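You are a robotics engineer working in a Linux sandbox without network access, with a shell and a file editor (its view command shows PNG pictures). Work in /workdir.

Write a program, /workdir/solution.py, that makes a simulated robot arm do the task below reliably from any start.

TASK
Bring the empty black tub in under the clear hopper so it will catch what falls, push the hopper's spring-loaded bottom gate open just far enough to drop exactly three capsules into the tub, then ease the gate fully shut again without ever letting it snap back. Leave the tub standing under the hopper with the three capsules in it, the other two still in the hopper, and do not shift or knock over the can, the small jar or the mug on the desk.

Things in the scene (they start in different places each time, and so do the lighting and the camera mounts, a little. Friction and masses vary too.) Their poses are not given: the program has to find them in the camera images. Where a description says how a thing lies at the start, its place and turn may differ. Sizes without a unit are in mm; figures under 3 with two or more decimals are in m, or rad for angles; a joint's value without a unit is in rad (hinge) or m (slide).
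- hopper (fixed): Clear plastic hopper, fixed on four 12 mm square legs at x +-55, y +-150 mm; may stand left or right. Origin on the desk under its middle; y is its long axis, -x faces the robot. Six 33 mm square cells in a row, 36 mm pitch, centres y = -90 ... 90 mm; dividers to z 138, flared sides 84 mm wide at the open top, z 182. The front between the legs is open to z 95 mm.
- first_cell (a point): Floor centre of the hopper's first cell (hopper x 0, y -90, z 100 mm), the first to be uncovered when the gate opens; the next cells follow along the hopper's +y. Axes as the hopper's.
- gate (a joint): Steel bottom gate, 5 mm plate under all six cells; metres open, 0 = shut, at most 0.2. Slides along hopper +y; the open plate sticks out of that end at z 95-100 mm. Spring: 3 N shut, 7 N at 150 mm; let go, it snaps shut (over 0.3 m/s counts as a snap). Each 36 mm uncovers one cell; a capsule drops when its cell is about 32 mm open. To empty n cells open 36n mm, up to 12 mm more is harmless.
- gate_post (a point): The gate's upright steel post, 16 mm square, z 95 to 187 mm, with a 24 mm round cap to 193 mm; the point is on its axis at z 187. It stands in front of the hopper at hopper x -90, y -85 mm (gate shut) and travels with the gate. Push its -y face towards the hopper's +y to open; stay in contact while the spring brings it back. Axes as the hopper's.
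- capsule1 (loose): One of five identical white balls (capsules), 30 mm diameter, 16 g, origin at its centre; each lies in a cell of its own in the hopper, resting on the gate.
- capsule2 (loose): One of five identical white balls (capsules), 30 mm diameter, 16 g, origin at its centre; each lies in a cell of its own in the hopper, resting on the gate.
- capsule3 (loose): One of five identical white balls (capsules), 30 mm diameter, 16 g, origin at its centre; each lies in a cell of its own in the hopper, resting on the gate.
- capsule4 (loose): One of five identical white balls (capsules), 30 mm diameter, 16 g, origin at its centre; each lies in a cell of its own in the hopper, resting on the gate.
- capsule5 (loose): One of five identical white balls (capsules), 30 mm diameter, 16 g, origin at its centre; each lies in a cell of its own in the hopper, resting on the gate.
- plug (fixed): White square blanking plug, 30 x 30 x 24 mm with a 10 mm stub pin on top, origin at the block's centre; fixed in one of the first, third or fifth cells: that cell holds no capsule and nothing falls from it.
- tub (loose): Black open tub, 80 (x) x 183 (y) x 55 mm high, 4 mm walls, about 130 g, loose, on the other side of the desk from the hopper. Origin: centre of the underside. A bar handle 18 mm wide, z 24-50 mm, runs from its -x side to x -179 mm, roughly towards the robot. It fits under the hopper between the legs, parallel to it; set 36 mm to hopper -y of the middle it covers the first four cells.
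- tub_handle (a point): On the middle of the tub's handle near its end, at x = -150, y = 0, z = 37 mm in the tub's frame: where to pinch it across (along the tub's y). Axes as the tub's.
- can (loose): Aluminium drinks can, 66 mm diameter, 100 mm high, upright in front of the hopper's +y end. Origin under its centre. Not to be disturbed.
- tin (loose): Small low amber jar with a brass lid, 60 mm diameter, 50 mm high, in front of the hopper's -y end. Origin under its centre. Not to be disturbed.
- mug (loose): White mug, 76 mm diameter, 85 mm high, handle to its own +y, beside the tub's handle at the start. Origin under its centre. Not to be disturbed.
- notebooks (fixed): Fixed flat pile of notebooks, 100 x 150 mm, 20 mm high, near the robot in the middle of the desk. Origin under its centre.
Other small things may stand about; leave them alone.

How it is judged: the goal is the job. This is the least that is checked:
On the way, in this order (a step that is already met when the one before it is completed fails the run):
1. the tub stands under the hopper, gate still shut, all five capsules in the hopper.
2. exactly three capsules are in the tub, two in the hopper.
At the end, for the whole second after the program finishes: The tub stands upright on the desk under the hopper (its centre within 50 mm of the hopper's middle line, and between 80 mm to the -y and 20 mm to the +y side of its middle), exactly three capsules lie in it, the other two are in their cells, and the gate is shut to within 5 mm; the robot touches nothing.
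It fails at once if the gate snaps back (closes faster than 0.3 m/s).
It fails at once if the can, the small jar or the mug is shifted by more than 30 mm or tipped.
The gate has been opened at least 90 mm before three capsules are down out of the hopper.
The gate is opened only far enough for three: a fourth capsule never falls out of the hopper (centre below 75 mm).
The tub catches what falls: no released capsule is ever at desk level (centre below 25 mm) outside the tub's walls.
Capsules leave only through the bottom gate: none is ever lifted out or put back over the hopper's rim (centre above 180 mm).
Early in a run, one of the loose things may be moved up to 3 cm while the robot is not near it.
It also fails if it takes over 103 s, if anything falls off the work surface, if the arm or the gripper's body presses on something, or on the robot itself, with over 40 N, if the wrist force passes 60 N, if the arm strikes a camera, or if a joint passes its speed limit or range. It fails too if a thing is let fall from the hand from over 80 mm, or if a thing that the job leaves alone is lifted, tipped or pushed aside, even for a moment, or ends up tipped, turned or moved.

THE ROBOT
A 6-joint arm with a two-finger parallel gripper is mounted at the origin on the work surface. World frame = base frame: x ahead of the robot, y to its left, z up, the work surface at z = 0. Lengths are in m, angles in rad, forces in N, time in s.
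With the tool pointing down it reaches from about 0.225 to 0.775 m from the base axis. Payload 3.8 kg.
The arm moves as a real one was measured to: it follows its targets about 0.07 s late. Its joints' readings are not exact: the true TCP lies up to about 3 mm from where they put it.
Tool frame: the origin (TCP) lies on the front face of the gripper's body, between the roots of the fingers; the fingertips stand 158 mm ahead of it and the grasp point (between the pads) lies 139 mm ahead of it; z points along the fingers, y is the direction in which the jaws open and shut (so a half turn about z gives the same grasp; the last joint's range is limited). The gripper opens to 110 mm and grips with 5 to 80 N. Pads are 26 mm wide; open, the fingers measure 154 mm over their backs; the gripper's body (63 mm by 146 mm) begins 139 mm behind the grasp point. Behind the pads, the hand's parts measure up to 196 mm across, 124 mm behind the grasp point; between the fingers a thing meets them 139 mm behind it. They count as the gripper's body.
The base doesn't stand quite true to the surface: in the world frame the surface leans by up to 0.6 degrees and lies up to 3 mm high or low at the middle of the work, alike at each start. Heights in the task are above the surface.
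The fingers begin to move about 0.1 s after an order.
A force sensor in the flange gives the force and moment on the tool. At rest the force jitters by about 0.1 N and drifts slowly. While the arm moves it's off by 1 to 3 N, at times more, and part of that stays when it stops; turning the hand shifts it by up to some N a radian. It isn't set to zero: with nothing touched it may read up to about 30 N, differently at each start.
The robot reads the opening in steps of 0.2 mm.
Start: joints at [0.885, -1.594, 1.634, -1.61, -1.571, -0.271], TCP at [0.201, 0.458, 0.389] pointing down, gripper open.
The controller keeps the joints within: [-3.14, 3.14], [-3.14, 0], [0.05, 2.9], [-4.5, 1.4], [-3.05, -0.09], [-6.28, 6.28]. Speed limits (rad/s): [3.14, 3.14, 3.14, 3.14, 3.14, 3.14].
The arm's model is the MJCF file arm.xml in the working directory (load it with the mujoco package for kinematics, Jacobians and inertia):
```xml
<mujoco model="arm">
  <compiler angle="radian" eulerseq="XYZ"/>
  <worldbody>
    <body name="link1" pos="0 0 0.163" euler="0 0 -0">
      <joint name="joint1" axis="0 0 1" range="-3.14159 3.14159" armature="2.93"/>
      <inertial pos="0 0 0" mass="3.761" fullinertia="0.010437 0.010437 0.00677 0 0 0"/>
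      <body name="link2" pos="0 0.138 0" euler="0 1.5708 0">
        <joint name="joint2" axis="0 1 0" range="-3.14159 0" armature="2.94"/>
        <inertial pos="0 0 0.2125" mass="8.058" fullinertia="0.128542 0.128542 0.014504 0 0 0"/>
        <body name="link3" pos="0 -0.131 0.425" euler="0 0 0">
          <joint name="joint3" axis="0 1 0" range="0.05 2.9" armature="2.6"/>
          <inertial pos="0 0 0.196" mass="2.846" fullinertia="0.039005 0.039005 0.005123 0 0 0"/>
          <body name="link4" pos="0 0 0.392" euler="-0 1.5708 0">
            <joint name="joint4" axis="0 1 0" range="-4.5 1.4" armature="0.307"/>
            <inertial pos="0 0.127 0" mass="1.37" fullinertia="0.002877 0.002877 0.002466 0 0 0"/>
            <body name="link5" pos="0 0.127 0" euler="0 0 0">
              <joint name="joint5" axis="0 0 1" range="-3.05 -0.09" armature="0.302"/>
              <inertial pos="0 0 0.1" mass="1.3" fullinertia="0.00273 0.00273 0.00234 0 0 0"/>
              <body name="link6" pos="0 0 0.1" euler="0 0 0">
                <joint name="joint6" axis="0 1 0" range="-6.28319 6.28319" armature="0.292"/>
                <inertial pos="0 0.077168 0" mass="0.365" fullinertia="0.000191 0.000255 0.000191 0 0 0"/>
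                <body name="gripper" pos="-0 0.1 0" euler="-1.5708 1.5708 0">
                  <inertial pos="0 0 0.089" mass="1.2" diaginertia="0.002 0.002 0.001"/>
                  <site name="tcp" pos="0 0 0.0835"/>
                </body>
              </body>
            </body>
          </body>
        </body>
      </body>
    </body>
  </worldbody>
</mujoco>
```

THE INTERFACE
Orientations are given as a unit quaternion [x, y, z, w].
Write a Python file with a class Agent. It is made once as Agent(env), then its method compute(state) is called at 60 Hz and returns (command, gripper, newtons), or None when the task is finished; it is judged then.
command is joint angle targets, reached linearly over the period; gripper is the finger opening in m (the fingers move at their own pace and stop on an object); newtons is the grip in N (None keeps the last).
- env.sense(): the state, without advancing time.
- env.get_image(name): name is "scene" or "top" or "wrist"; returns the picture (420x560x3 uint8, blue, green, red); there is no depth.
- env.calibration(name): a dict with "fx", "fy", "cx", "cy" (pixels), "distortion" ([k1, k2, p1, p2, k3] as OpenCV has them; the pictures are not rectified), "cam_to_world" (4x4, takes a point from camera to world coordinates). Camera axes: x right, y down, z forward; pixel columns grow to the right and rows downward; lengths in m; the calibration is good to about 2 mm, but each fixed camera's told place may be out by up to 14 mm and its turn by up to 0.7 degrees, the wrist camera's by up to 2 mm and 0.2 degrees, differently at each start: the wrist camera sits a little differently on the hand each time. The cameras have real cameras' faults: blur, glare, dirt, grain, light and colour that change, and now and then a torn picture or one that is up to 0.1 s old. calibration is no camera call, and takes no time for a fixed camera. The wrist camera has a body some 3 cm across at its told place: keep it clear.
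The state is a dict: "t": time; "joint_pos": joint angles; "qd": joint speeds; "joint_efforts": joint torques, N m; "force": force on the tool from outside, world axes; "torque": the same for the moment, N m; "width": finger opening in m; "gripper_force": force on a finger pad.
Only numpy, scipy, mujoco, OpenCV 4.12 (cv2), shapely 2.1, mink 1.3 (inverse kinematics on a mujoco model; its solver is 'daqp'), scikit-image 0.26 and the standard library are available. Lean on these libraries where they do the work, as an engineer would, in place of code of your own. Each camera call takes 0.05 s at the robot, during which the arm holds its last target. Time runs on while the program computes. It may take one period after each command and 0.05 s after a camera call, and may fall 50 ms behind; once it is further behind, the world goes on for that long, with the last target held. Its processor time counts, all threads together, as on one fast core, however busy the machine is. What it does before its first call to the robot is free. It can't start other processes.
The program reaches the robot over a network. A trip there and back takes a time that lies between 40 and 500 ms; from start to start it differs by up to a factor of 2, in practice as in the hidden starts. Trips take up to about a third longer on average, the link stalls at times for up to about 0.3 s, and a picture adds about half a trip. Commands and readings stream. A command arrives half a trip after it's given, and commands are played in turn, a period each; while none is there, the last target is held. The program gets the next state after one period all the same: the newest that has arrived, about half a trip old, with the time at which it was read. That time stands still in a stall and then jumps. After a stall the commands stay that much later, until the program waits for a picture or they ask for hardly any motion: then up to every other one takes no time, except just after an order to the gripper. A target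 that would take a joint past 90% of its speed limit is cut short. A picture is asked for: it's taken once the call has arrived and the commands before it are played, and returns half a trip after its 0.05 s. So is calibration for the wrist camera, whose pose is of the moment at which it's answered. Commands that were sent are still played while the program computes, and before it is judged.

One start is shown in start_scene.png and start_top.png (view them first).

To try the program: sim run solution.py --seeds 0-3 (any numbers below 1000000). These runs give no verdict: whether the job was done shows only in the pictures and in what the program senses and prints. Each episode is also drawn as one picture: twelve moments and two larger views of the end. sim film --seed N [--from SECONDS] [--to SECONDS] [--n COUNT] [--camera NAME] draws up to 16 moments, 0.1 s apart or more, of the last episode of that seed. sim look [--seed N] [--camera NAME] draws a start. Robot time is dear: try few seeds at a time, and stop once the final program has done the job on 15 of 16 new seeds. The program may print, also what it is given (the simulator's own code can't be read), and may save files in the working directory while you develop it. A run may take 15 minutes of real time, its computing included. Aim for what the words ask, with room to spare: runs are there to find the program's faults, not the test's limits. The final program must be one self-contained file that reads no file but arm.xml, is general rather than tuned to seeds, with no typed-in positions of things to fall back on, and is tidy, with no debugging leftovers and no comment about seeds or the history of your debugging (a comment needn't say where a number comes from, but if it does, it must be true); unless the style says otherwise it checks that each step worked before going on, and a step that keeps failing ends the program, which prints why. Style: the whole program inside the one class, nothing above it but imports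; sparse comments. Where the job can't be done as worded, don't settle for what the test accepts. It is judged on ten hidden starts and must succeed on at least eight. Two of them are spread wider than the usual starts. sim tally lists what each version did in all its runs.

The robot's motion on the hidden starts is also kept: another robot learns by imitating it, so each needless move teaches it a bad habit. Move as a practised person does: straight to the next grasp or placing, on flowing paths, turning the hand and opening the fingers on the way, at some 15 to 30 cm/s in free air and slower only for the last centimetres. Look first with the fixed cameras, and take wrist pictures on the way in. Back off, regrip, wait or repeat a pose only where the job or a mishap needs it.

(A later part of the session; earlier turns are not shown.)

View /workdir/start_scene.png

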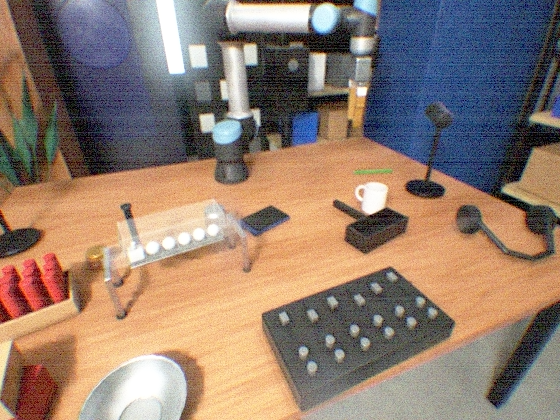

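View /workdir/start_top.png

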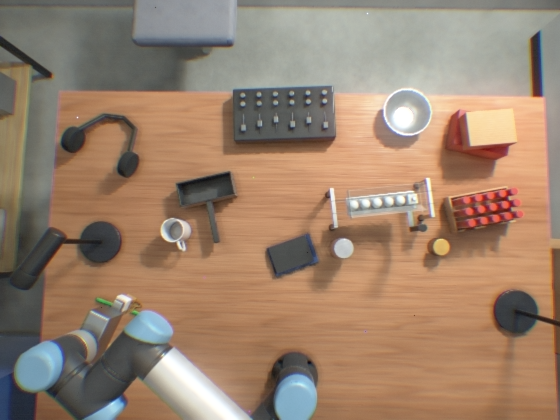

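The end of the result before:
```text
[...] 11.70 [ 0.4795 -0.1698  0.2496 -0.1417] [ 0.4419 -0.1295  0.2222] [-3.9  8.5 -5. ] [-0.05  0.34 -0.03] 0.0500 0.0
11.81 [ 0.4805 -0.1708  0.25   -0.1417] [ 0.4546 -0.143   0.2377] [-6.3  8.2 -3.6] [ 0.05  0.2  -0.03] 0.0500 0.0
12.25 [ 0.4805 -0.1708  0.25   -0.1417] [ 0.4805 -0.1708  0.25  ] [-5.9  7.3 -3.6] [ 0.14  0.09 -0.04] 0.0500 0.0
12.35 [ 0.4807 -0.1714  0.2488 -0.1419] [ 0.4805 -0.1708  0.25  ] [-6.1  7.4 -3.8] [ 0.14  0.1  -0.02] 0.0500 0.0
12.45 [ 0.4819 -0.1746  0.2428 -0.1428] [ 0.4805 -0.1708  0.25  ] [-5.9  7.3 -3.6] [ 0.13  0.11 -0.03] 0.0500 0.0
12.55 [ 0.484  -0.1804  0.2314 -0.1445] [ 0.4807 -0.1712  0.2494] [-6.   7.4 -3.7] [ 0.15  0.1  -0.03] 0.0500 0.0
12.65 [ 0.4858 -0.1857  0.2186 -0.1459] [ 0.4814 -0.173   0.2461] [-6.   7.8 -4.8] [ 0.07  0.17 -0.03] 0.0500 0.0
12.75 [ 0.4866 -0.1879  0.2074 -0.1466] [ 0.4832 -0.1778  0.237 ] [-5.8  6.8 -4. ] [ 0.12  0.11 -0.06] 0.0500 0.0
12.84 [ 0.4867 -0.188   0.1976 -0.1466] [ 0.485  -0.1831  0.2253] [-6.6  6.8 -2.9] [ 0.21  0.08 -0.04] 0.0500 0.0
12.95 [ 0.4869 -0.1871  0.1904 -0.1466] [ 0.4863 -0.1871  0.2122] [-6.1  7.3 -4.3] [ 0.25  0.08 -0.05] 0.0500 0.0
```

```bash
cd /workdir; awk 'length>120' solution.py; md5sum solution.py; sim run solution.py --seeds 2000-2007
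```

```text
06161b9e3f0431c9ab55b21fd48d9c5e  solution.py
seed 2000: ran (20.34 s, 0.51 s of it while the program computed)
  peaks (forces smoothed over 0.04 s; joint_speed as a share of its limit): {'wrist_N': 7.49, 'joint_speed': 0.29}
  printed:
    Done: three capsules let out over the tub, two left in the hopper, gate shut.
seed 2001: ran (20.16 s, 0.41 s of it while the program computed)
  peaks (forces smoothed over 0.04 s; joint_speed as a share of its limit): {'wrist_N': 6.96, 'joint_speed': 0.28}
  printed:
    Done: three capsules let out over the tub, two left in the hopper, gate shut.
seed 2002: ran (19.03 s, 0.34 s of it while the program computed)
  peaks (forces smoothed over 0.04 s; joint_speed as a share of its limit): {'wrist_N': 6.02, 'joint_speed': 0.28}
  printed:
    Done: three capsules let out over the tub, two left in the hopper, gate shut.
seed 2003: ran (20.33 s, 0.43 s of it while the program computed)
  peaks (forces smoothed over 0.04 s; joint_speed as a share of its limit): {'wrist_N': 6.05, 'joint_speed': 0.33}
  printed:
    Done: three capsules let out over the tub, two left in the hopper, gate shut.
seed 2004: ran (19.86 s, 0.23 s of it while the program computed)
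  peaks (forces smoothed over 0.04 s; joint_speed as a share of its limit): {'wrist_N': 7.0, 'joint_speed': 0.28}
  printed:
    Done: three capsules let out over the tub, two left in the hopper, gate shut.
seed 2005: ran (20.9 s, 0.22 s of it while the program computed)
  peaks (forces smoothed over 0.04 s; joint_speed as a share of its limit): {'wrist_N': 6.95, 'joint_speed': 0.24}
  printed:
    Done: three capsules let out over the tub, two left in the hopper, gate shut.
seed 2006: ran (20.42 s, 0.18 s of it while the program computed)
  peaks (forces smoothed over 0.04 s; joint_speed as a share of its limit): {'wrist_N': 6.06, 'joint_speed': 0.28}
  printed:
    Done: three capsules let out over the tub, two left in the hopper, gate shut.
seed 2007: ran (20.2 s, 0.23 s of it while the program computed)
  peaks (forces smoothed over 0.04 s; joint_speed as a share of its limit): {'wrist_N': 7.17, 'joint_speed': 0.29}
  printed:
    Done: three capsules let out over the tub, two left in the hopper, gate shut.
seed 2000 drawn, picture: /workdir/pics/film_44_2000.png
seed 2001 drawn, picture: /workdir/pics/film_44_2001.png
seed 2002 drawn, picture: /workdir/pics/film_44_2002.png
seed 2003 drawn, picture: /workdir/pics/film_44_2003.png
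seed 2004 drawn, picture: /workdir/pics/film_44_2004.png
seed 2005 drawn, picture: /workdir/pics/film_44_2005.png
seed 2006 drawn, picture: /workdir/pics/film_44_2006.png
seed 2007 drawn, picture: /workdir/pics/film_44_2007.png
8 run
```

```bash
cd /workdir; sim run solution.py --seeds 2008-2015
```

```text
seed 2008: ran (19.0 s, 0.28 s of it while the program computed)
  peaks (forces smoothed over 0.04 s; joint_speed as a share of its limit): {'wrist_N': 6.06, 'joint_speed': 0.26}
  printed:
    Done: three capsules let out over the tub, two left in the hopper, gate shut.
seed 2009: ran (20.75 s, 0.26 s of it while the program computed)
  peaks (forces smoothed over 0.04 s; joint_speed as a share of its limit): {'wrist_N': 6.08, 'joint_speed': 0.25}
  printed:
    Done: three capsules let out over the tub, two left in the hopper, gate shut.
seed 2010: ran (22.32 s, 0.12 s of it while the program computed)
  peaks (forces smoothed over 0.04 s; joint_speed as a share of its limit): {'wrist_N': 7.11, 'joint_speed': 0.28}
  printed:
    Done: three capsules let out over the tub, two left in the hopper, gate shut.
seed 2011: ran (19.7 s, 0.34 s of it while the program computed)
  peaks (forces smoothed over 0.04 s; joint_speed as a share of its limit): {'wrist_N': 6.96, 'joint_speed': 0.28}
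  printed:
    Done: three capsules let out over the tub, two left in the hopper, gate shut.
seed 2012: ran (20.74 s, 0.12 s of it while the program computed)
  peaks (forces smoothed over 0.04 s; joint_speed as a share of its limit): {'wrist_N': 6.97, 'joint_speed': 0.27}
  printed:
    Done: three capsules let out over the tub, two left in the hopper, gate shut.
seed 2013: ran (19.37 s, 0.15 s of it while the program computed)
  peaks (forces smoothed over 0.04 s; joint_speed as a share of its limit): {'wrist_N': 6.1, 'joint_speed': 0.29}
  printed:
    Done: three capsules let out over the tub, two left in the hopper, gate shut.
seed 2014: ran (21.38 s, 0.4 s of it while the program computed)
  peaks (forces smoothed over 0.04 s; joint_speed as a share of its limit): {'wrist_N': 6.97, 'joint_speed': 0.25}
  printed:
    Done: three capsules let out over the tub, two left in the hopper, gate shut.
seed 2015: ran (20.92 s, 0.23 s of it while the program computed)
  peaks (forces smoothed over 0.04 s; joint_speed as a share of its limit): {'wrist_N': 7.0, 'joint_speed': 0.28}
  printed:
    Done: three capsules let out over the tub, two left in the hopper, gate shut.
seed 2008 drawn, picture: /workdir/pics/film_52_2008.png
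seed 2009 drawn, picture: /workdir/pics/film_52_2009.png
seed 2010 drawn, picture: /workdir/pics/film_52_2010.png
seed 2011 drawn, picture: /workdir/pics/film_52_2011.png
seed 2012 drawn, picture: /workdir/pics/film_52_2012.png
seed 2013 drawn, picture: /workdir/pics/film_52_2013.png
seed 2014 drawn, picture: /workdir/pics/film_52_2014.png
seed 2015 drawn, picture: /workdir/pics/film_52_2015.png
8 run
```

```bash
cd /workdir; mkdir -p ver; for s in $(seq 2000 2015); do f=$(sim film --seed $s --n 2 --camera top | sed 's/picture: //'); cp $f ver/top_$s.png; f=$(sim film --seed $s --from 18.8 --n 1 --camera scene | sed 's/picture: //'); cp $f ver/sc_$s.png; done; python -c "
import cv2,glob,numpy as np
print(cv2.imread('ver/top_2000.png').shape,cv2.imread('ver/sc_2000.png').shape)
ims=[]
for s in range(2000,2016):
    a=cv2.imread(glob.glob(f'pics/film_*_{s}.png')[-1]); ims.append(cv2.putText(cv2.resize(a[675:975,:600],None,fx=.75,fy=.75,interpolation=cv2.INTER_AREA),str(s),(380,215),0,.6,(255,0,0),2))
cv2.imwrite('m.png',np.vstack([np.hstack(ims[i:i+4]) for i in range(0,16,4)]))"
```

View /workdir/m.png

View /workdir/ver/top_2000.png

```text
(450, 1200, 3) (450, 1200, 3)
```

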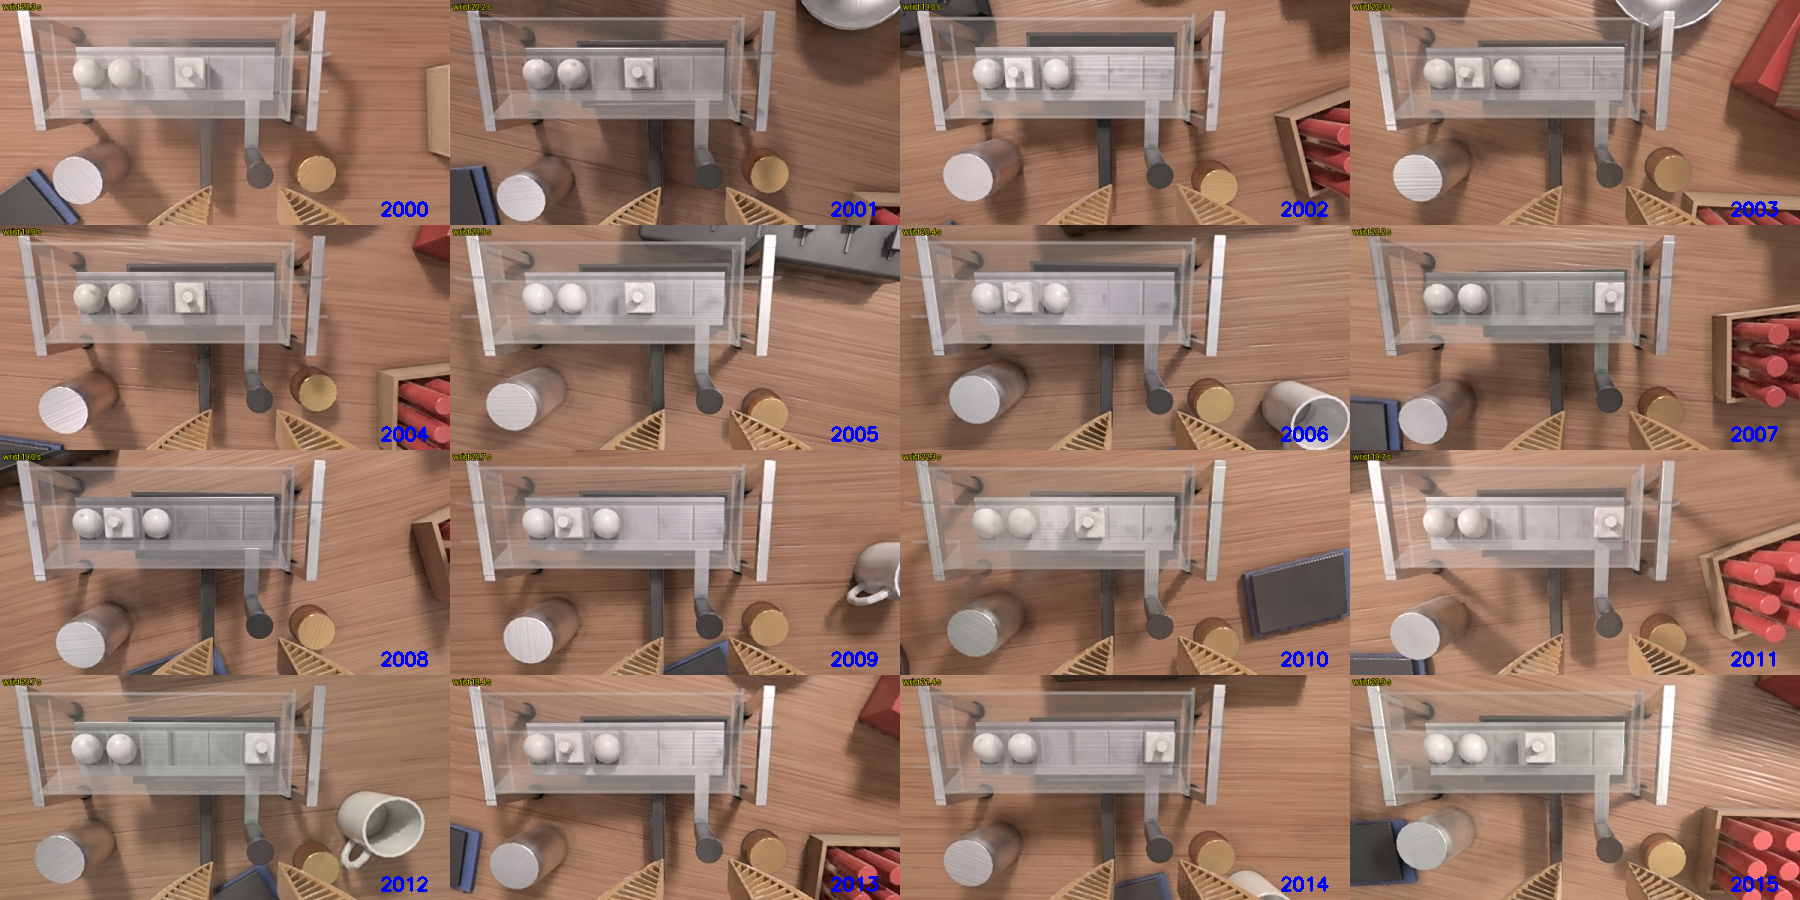

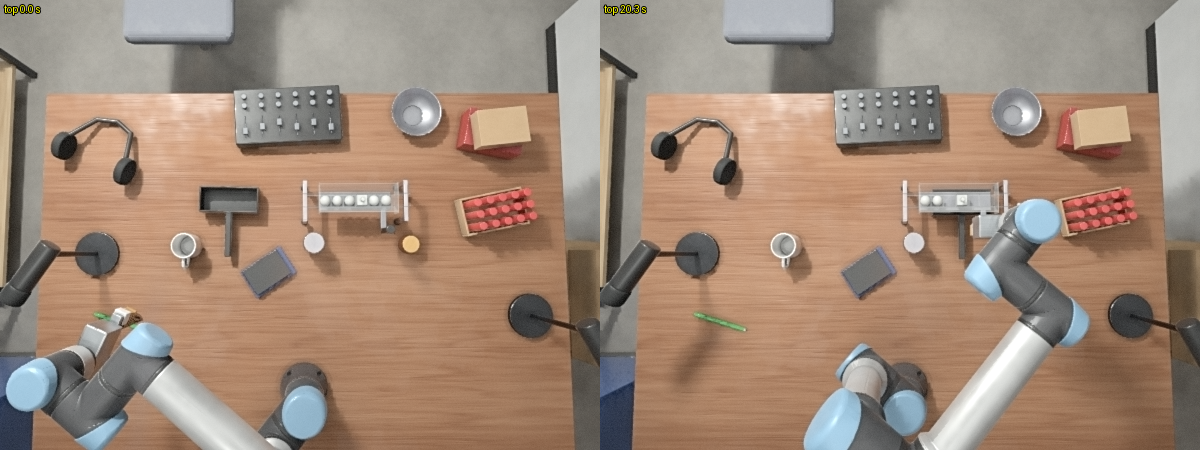

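```bash
cd /workdir; for s in $(seq 2000 2015); do f=$(sim film --seed $s --from 14.5 --to 19 --n 10 --camera wrist | sed 's/picture: //'); cp $f ver/wr_$s.png; done; python - <<'E'
import cv2,numpy as np
ims=[];w=[]
for s in range(2000,2016):
    a=cv2.imread(f'ver/top_{s}.png'); g=cv2.cvtColor(a,cv2.COLOR_BGR2GRAY); p,q=g[:,:600],g[:,600:]
    ims.append(cv2.putText(np.ascontiguousarray(np.dstack([q,q,p])[110:350,90:530]),str(s),(3,15),0,.55,(0,255,255),2))
    b=cv2.imread(f'ver/wr_{s}.png'); T=[b[r*225:(r+1)*225,c*300:(c+1)*300] for r in range(b.shape[0]//225) for c in range(4)][:10]
    k=int(np.argmax([((t[45:70,150:290].max(2)<75).sum() if t.mean()>40 else -1) for t in T]))
    w.append(cv2.putText(cv2.resize(T[k][:130],None,fx=1.5,fy=1.5,interpolation=cv2.INTER_CUBIC),str(s),(390,188),0,.55,(255,0,0),2))
cv2.imwrite('m.png',np.vstack([np.hstack(ims[i:i+4]) for i in range(0,16,4)]))
cv2.imwrite('m0.png',np.vstack([np.hstack(w[i:i+4]) for i in range(0,16,4)]))
E
```

View /workdir/m.png

View /workdir/m0.png

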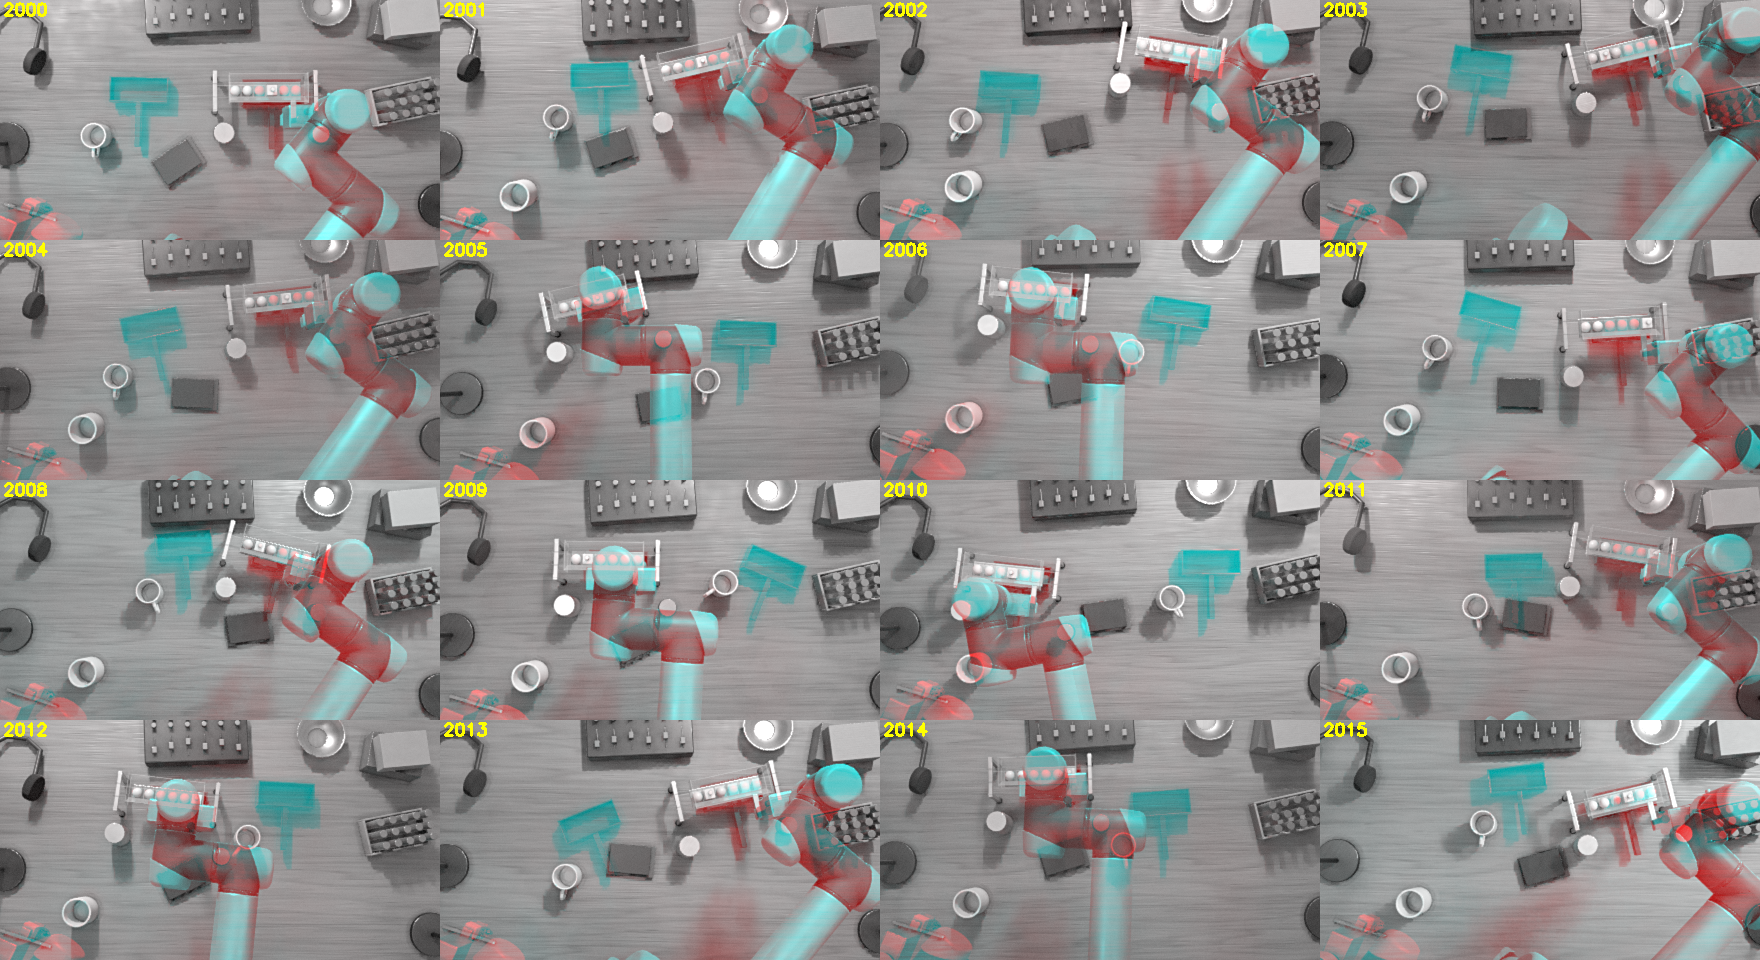

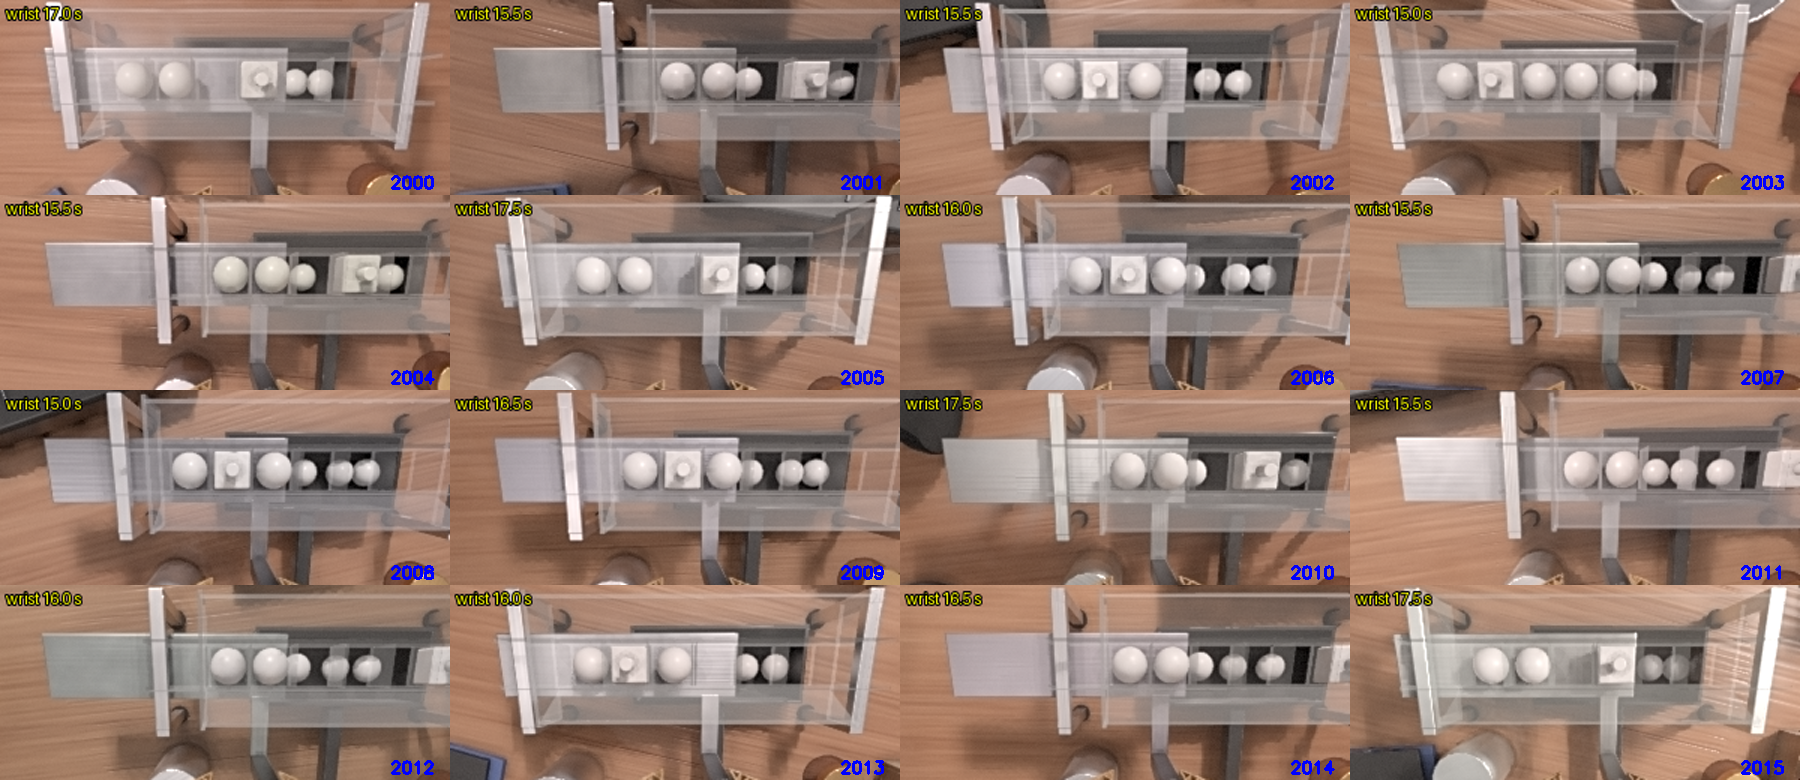

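```bash
cd /workdir; for s in $(seq 2000 2015); do f=$(sim film --seed $s --n 2 --camera scene | sed 's/picture: //'); cp $f ver/sc_$s.png; done; python - <<'E'
import cv2,numpy as np
ims=[]
for s in range(2000,2016):
    g=cv2.cvtColor(cv2.imread(f'ver/sc_{s}.png'),cv2.COLOR_BGR2GRAY); p,q=g[:,:600],g[:,600:]
    ims.append(cv2.putText(np.ascontiguousarray(np.dstack([q,q,p])[150:380,50:500]),str(s),(3,222),0,.55,(0,255,255),2))
cv2.imwrite('m.png',np.vstack([np.hstack(ims[i:i+4]) for i in range(0,16,4)]))
E
md5sum solution.py; grep -n "print\|#" solution.py; sim tally | tail -30
```

View /workdir/m.png

```text
06161b9e3f0431c9ab55b21fd48d9c5e  solution.py
32:    # The desk's rise per metre along the base's x and y, measured by touch.
35:    # In the tub's frame. The pinch is high enough for the fingertips to clear the notebooks.
39:    # In the hopper's frame.
73:            print(f"Stopped: {why}.")
77:    # The job
85:        # The wrist camera's fix on the tub takes out most of the top camera's error.
90:        print("Done: three capsules let out over the tub, two left in the hopper, gate shut.")
199:        # The stroke is counted from where the pad first feels the post.
209:            # Too short a stroke can be made good, so the fourth cell is opened only if the fifth is no plug.
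266:    # Motion and touch
321:    # Geometry
345:    # Finding things
360:        # Each kind has a search window, centred in the hopper's frame, and a colour mix in which it is bright.
398:        # From afar only the opening is plainly dark; close up, colour tells the rim from the desk even in shadow.
442:            # A rim has edges of both signs, so the sign is dropped and shadows are told apart by brightness.
484:    # Pictures
557:        # The coarse match may be out along x, or by a whole cell along y.
versions 1-1: 2 runs
version 2, dev.py: 1 runs, on seeds 1; peak wrist force 6 N, highest fall 61 mm, largest shift of a thing to be left alone 0 mm
version 3, dev.py: 4 runs, on seeds 0,11,13,23; peak wrist force 10 N, highest fall 72 mm, largest shift of a thing to be left alone 0 mm
version 4, dev.py: 4 runs, on seeds 18,23-24,29; peak wrist force 7 N, highest fall 72 mm, largest shift of a thing to be left alone 0 mm
version 5, probe.py: 3 runs, on seeds 3-4,7; peak wrist force 0 N, highest fall 0 mm, largest shift of a thing to be left alone 0 mm
version 6, dev.py: 4 runs, on seeds 0,2,13,45; peak wrist force 7 N, highest fall 73 mm, largest shift of a thing to be left alone 0 mm
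version 7, inj.py: 1 runs, on seeds 4; peak wrist force 6 N, highest fall 68 mm, largest shift of a thing to be left alone 0 mm
version 8, dev.py: 4 runs, on seeds 70,79,90,95; peak wrist force 11 N, highest fall 72 mm, largest shift of a thing to be left alone 0 mm
version 9, inj.py: 1 runs, on seeds 4; peak wrist force 8 N, highest fall 72 mm, largest shift of a thing to be left alone 0 mm
version 10, dev.py: 2 runs, on seeds 90,1007; peak wrist force 28 N, highest fall 62 mm, largest shift of a thing to be left alone 0 mm
version 11, solution.py: 8 runs, on seeds 1000-1007; peak wrist force 28 N, highest fall 74 mm, largest shift of a thing to be left alone 0 mm
version 12, dev.py: 2 runs, on seeds 1003,1007; peak wrist force 7 N, highest fall 65 mm, largest shift of a thing to be left alone 0 mm
version 13, solution.py as it stands: 16 runs, on seeds 2000-2015; peak wrist force 8 N, highest fall 72 mm, largest shift of a thing to be left alone 0 mm
```

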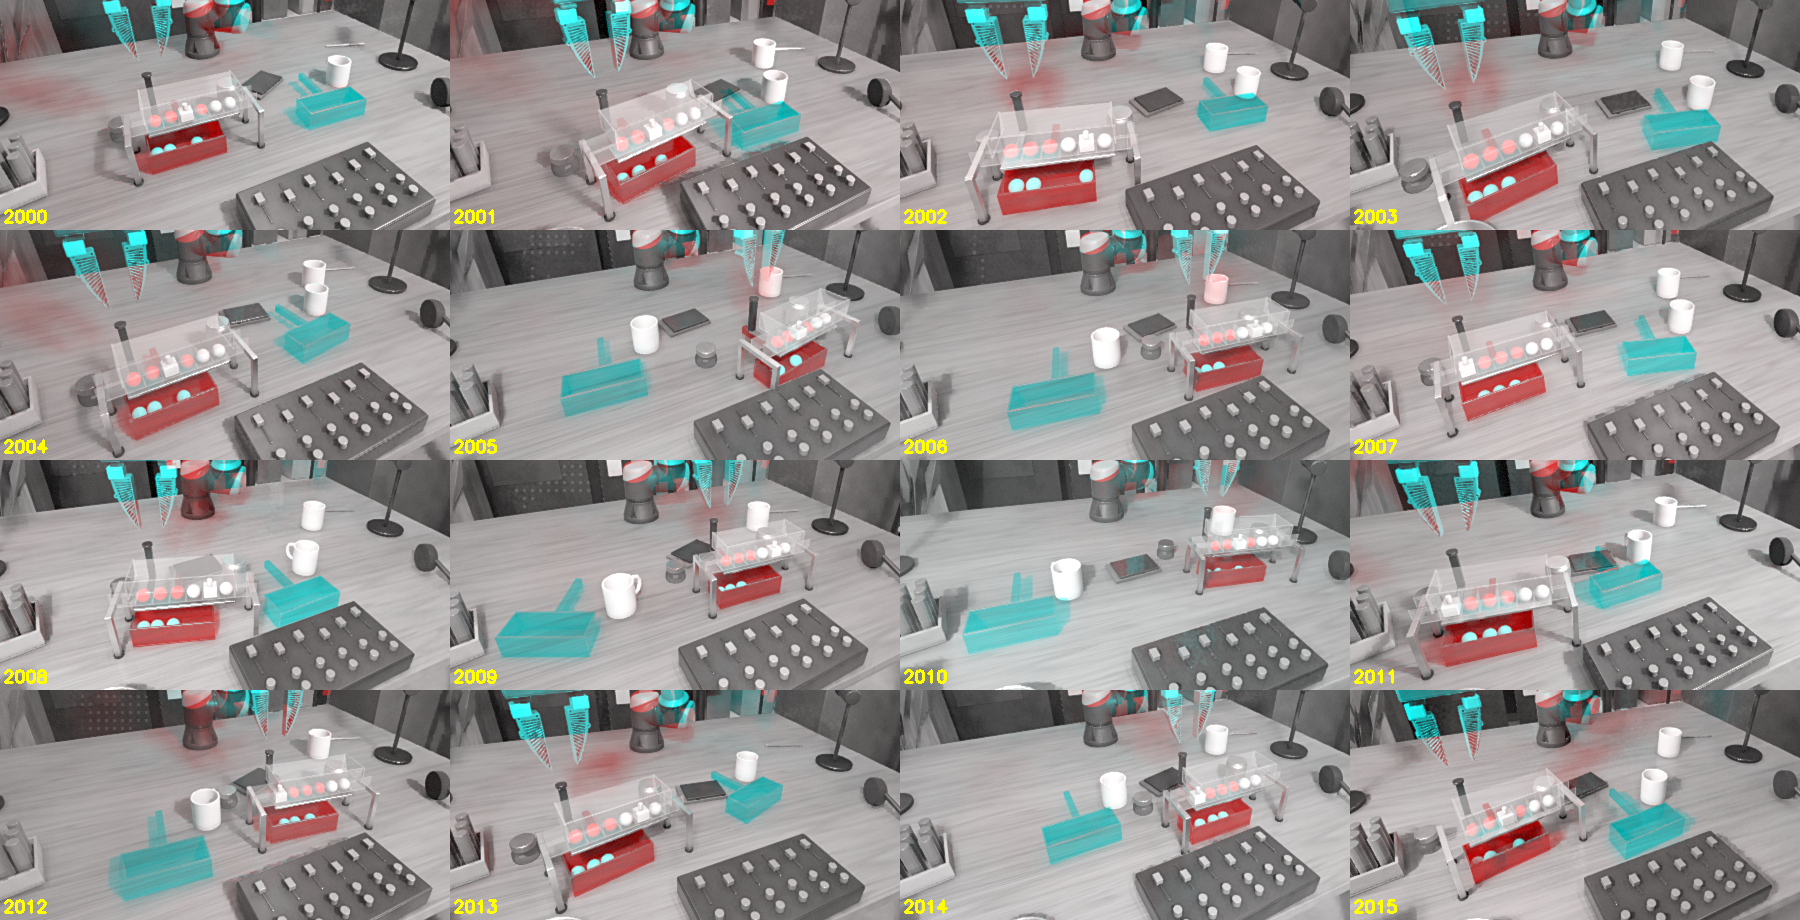

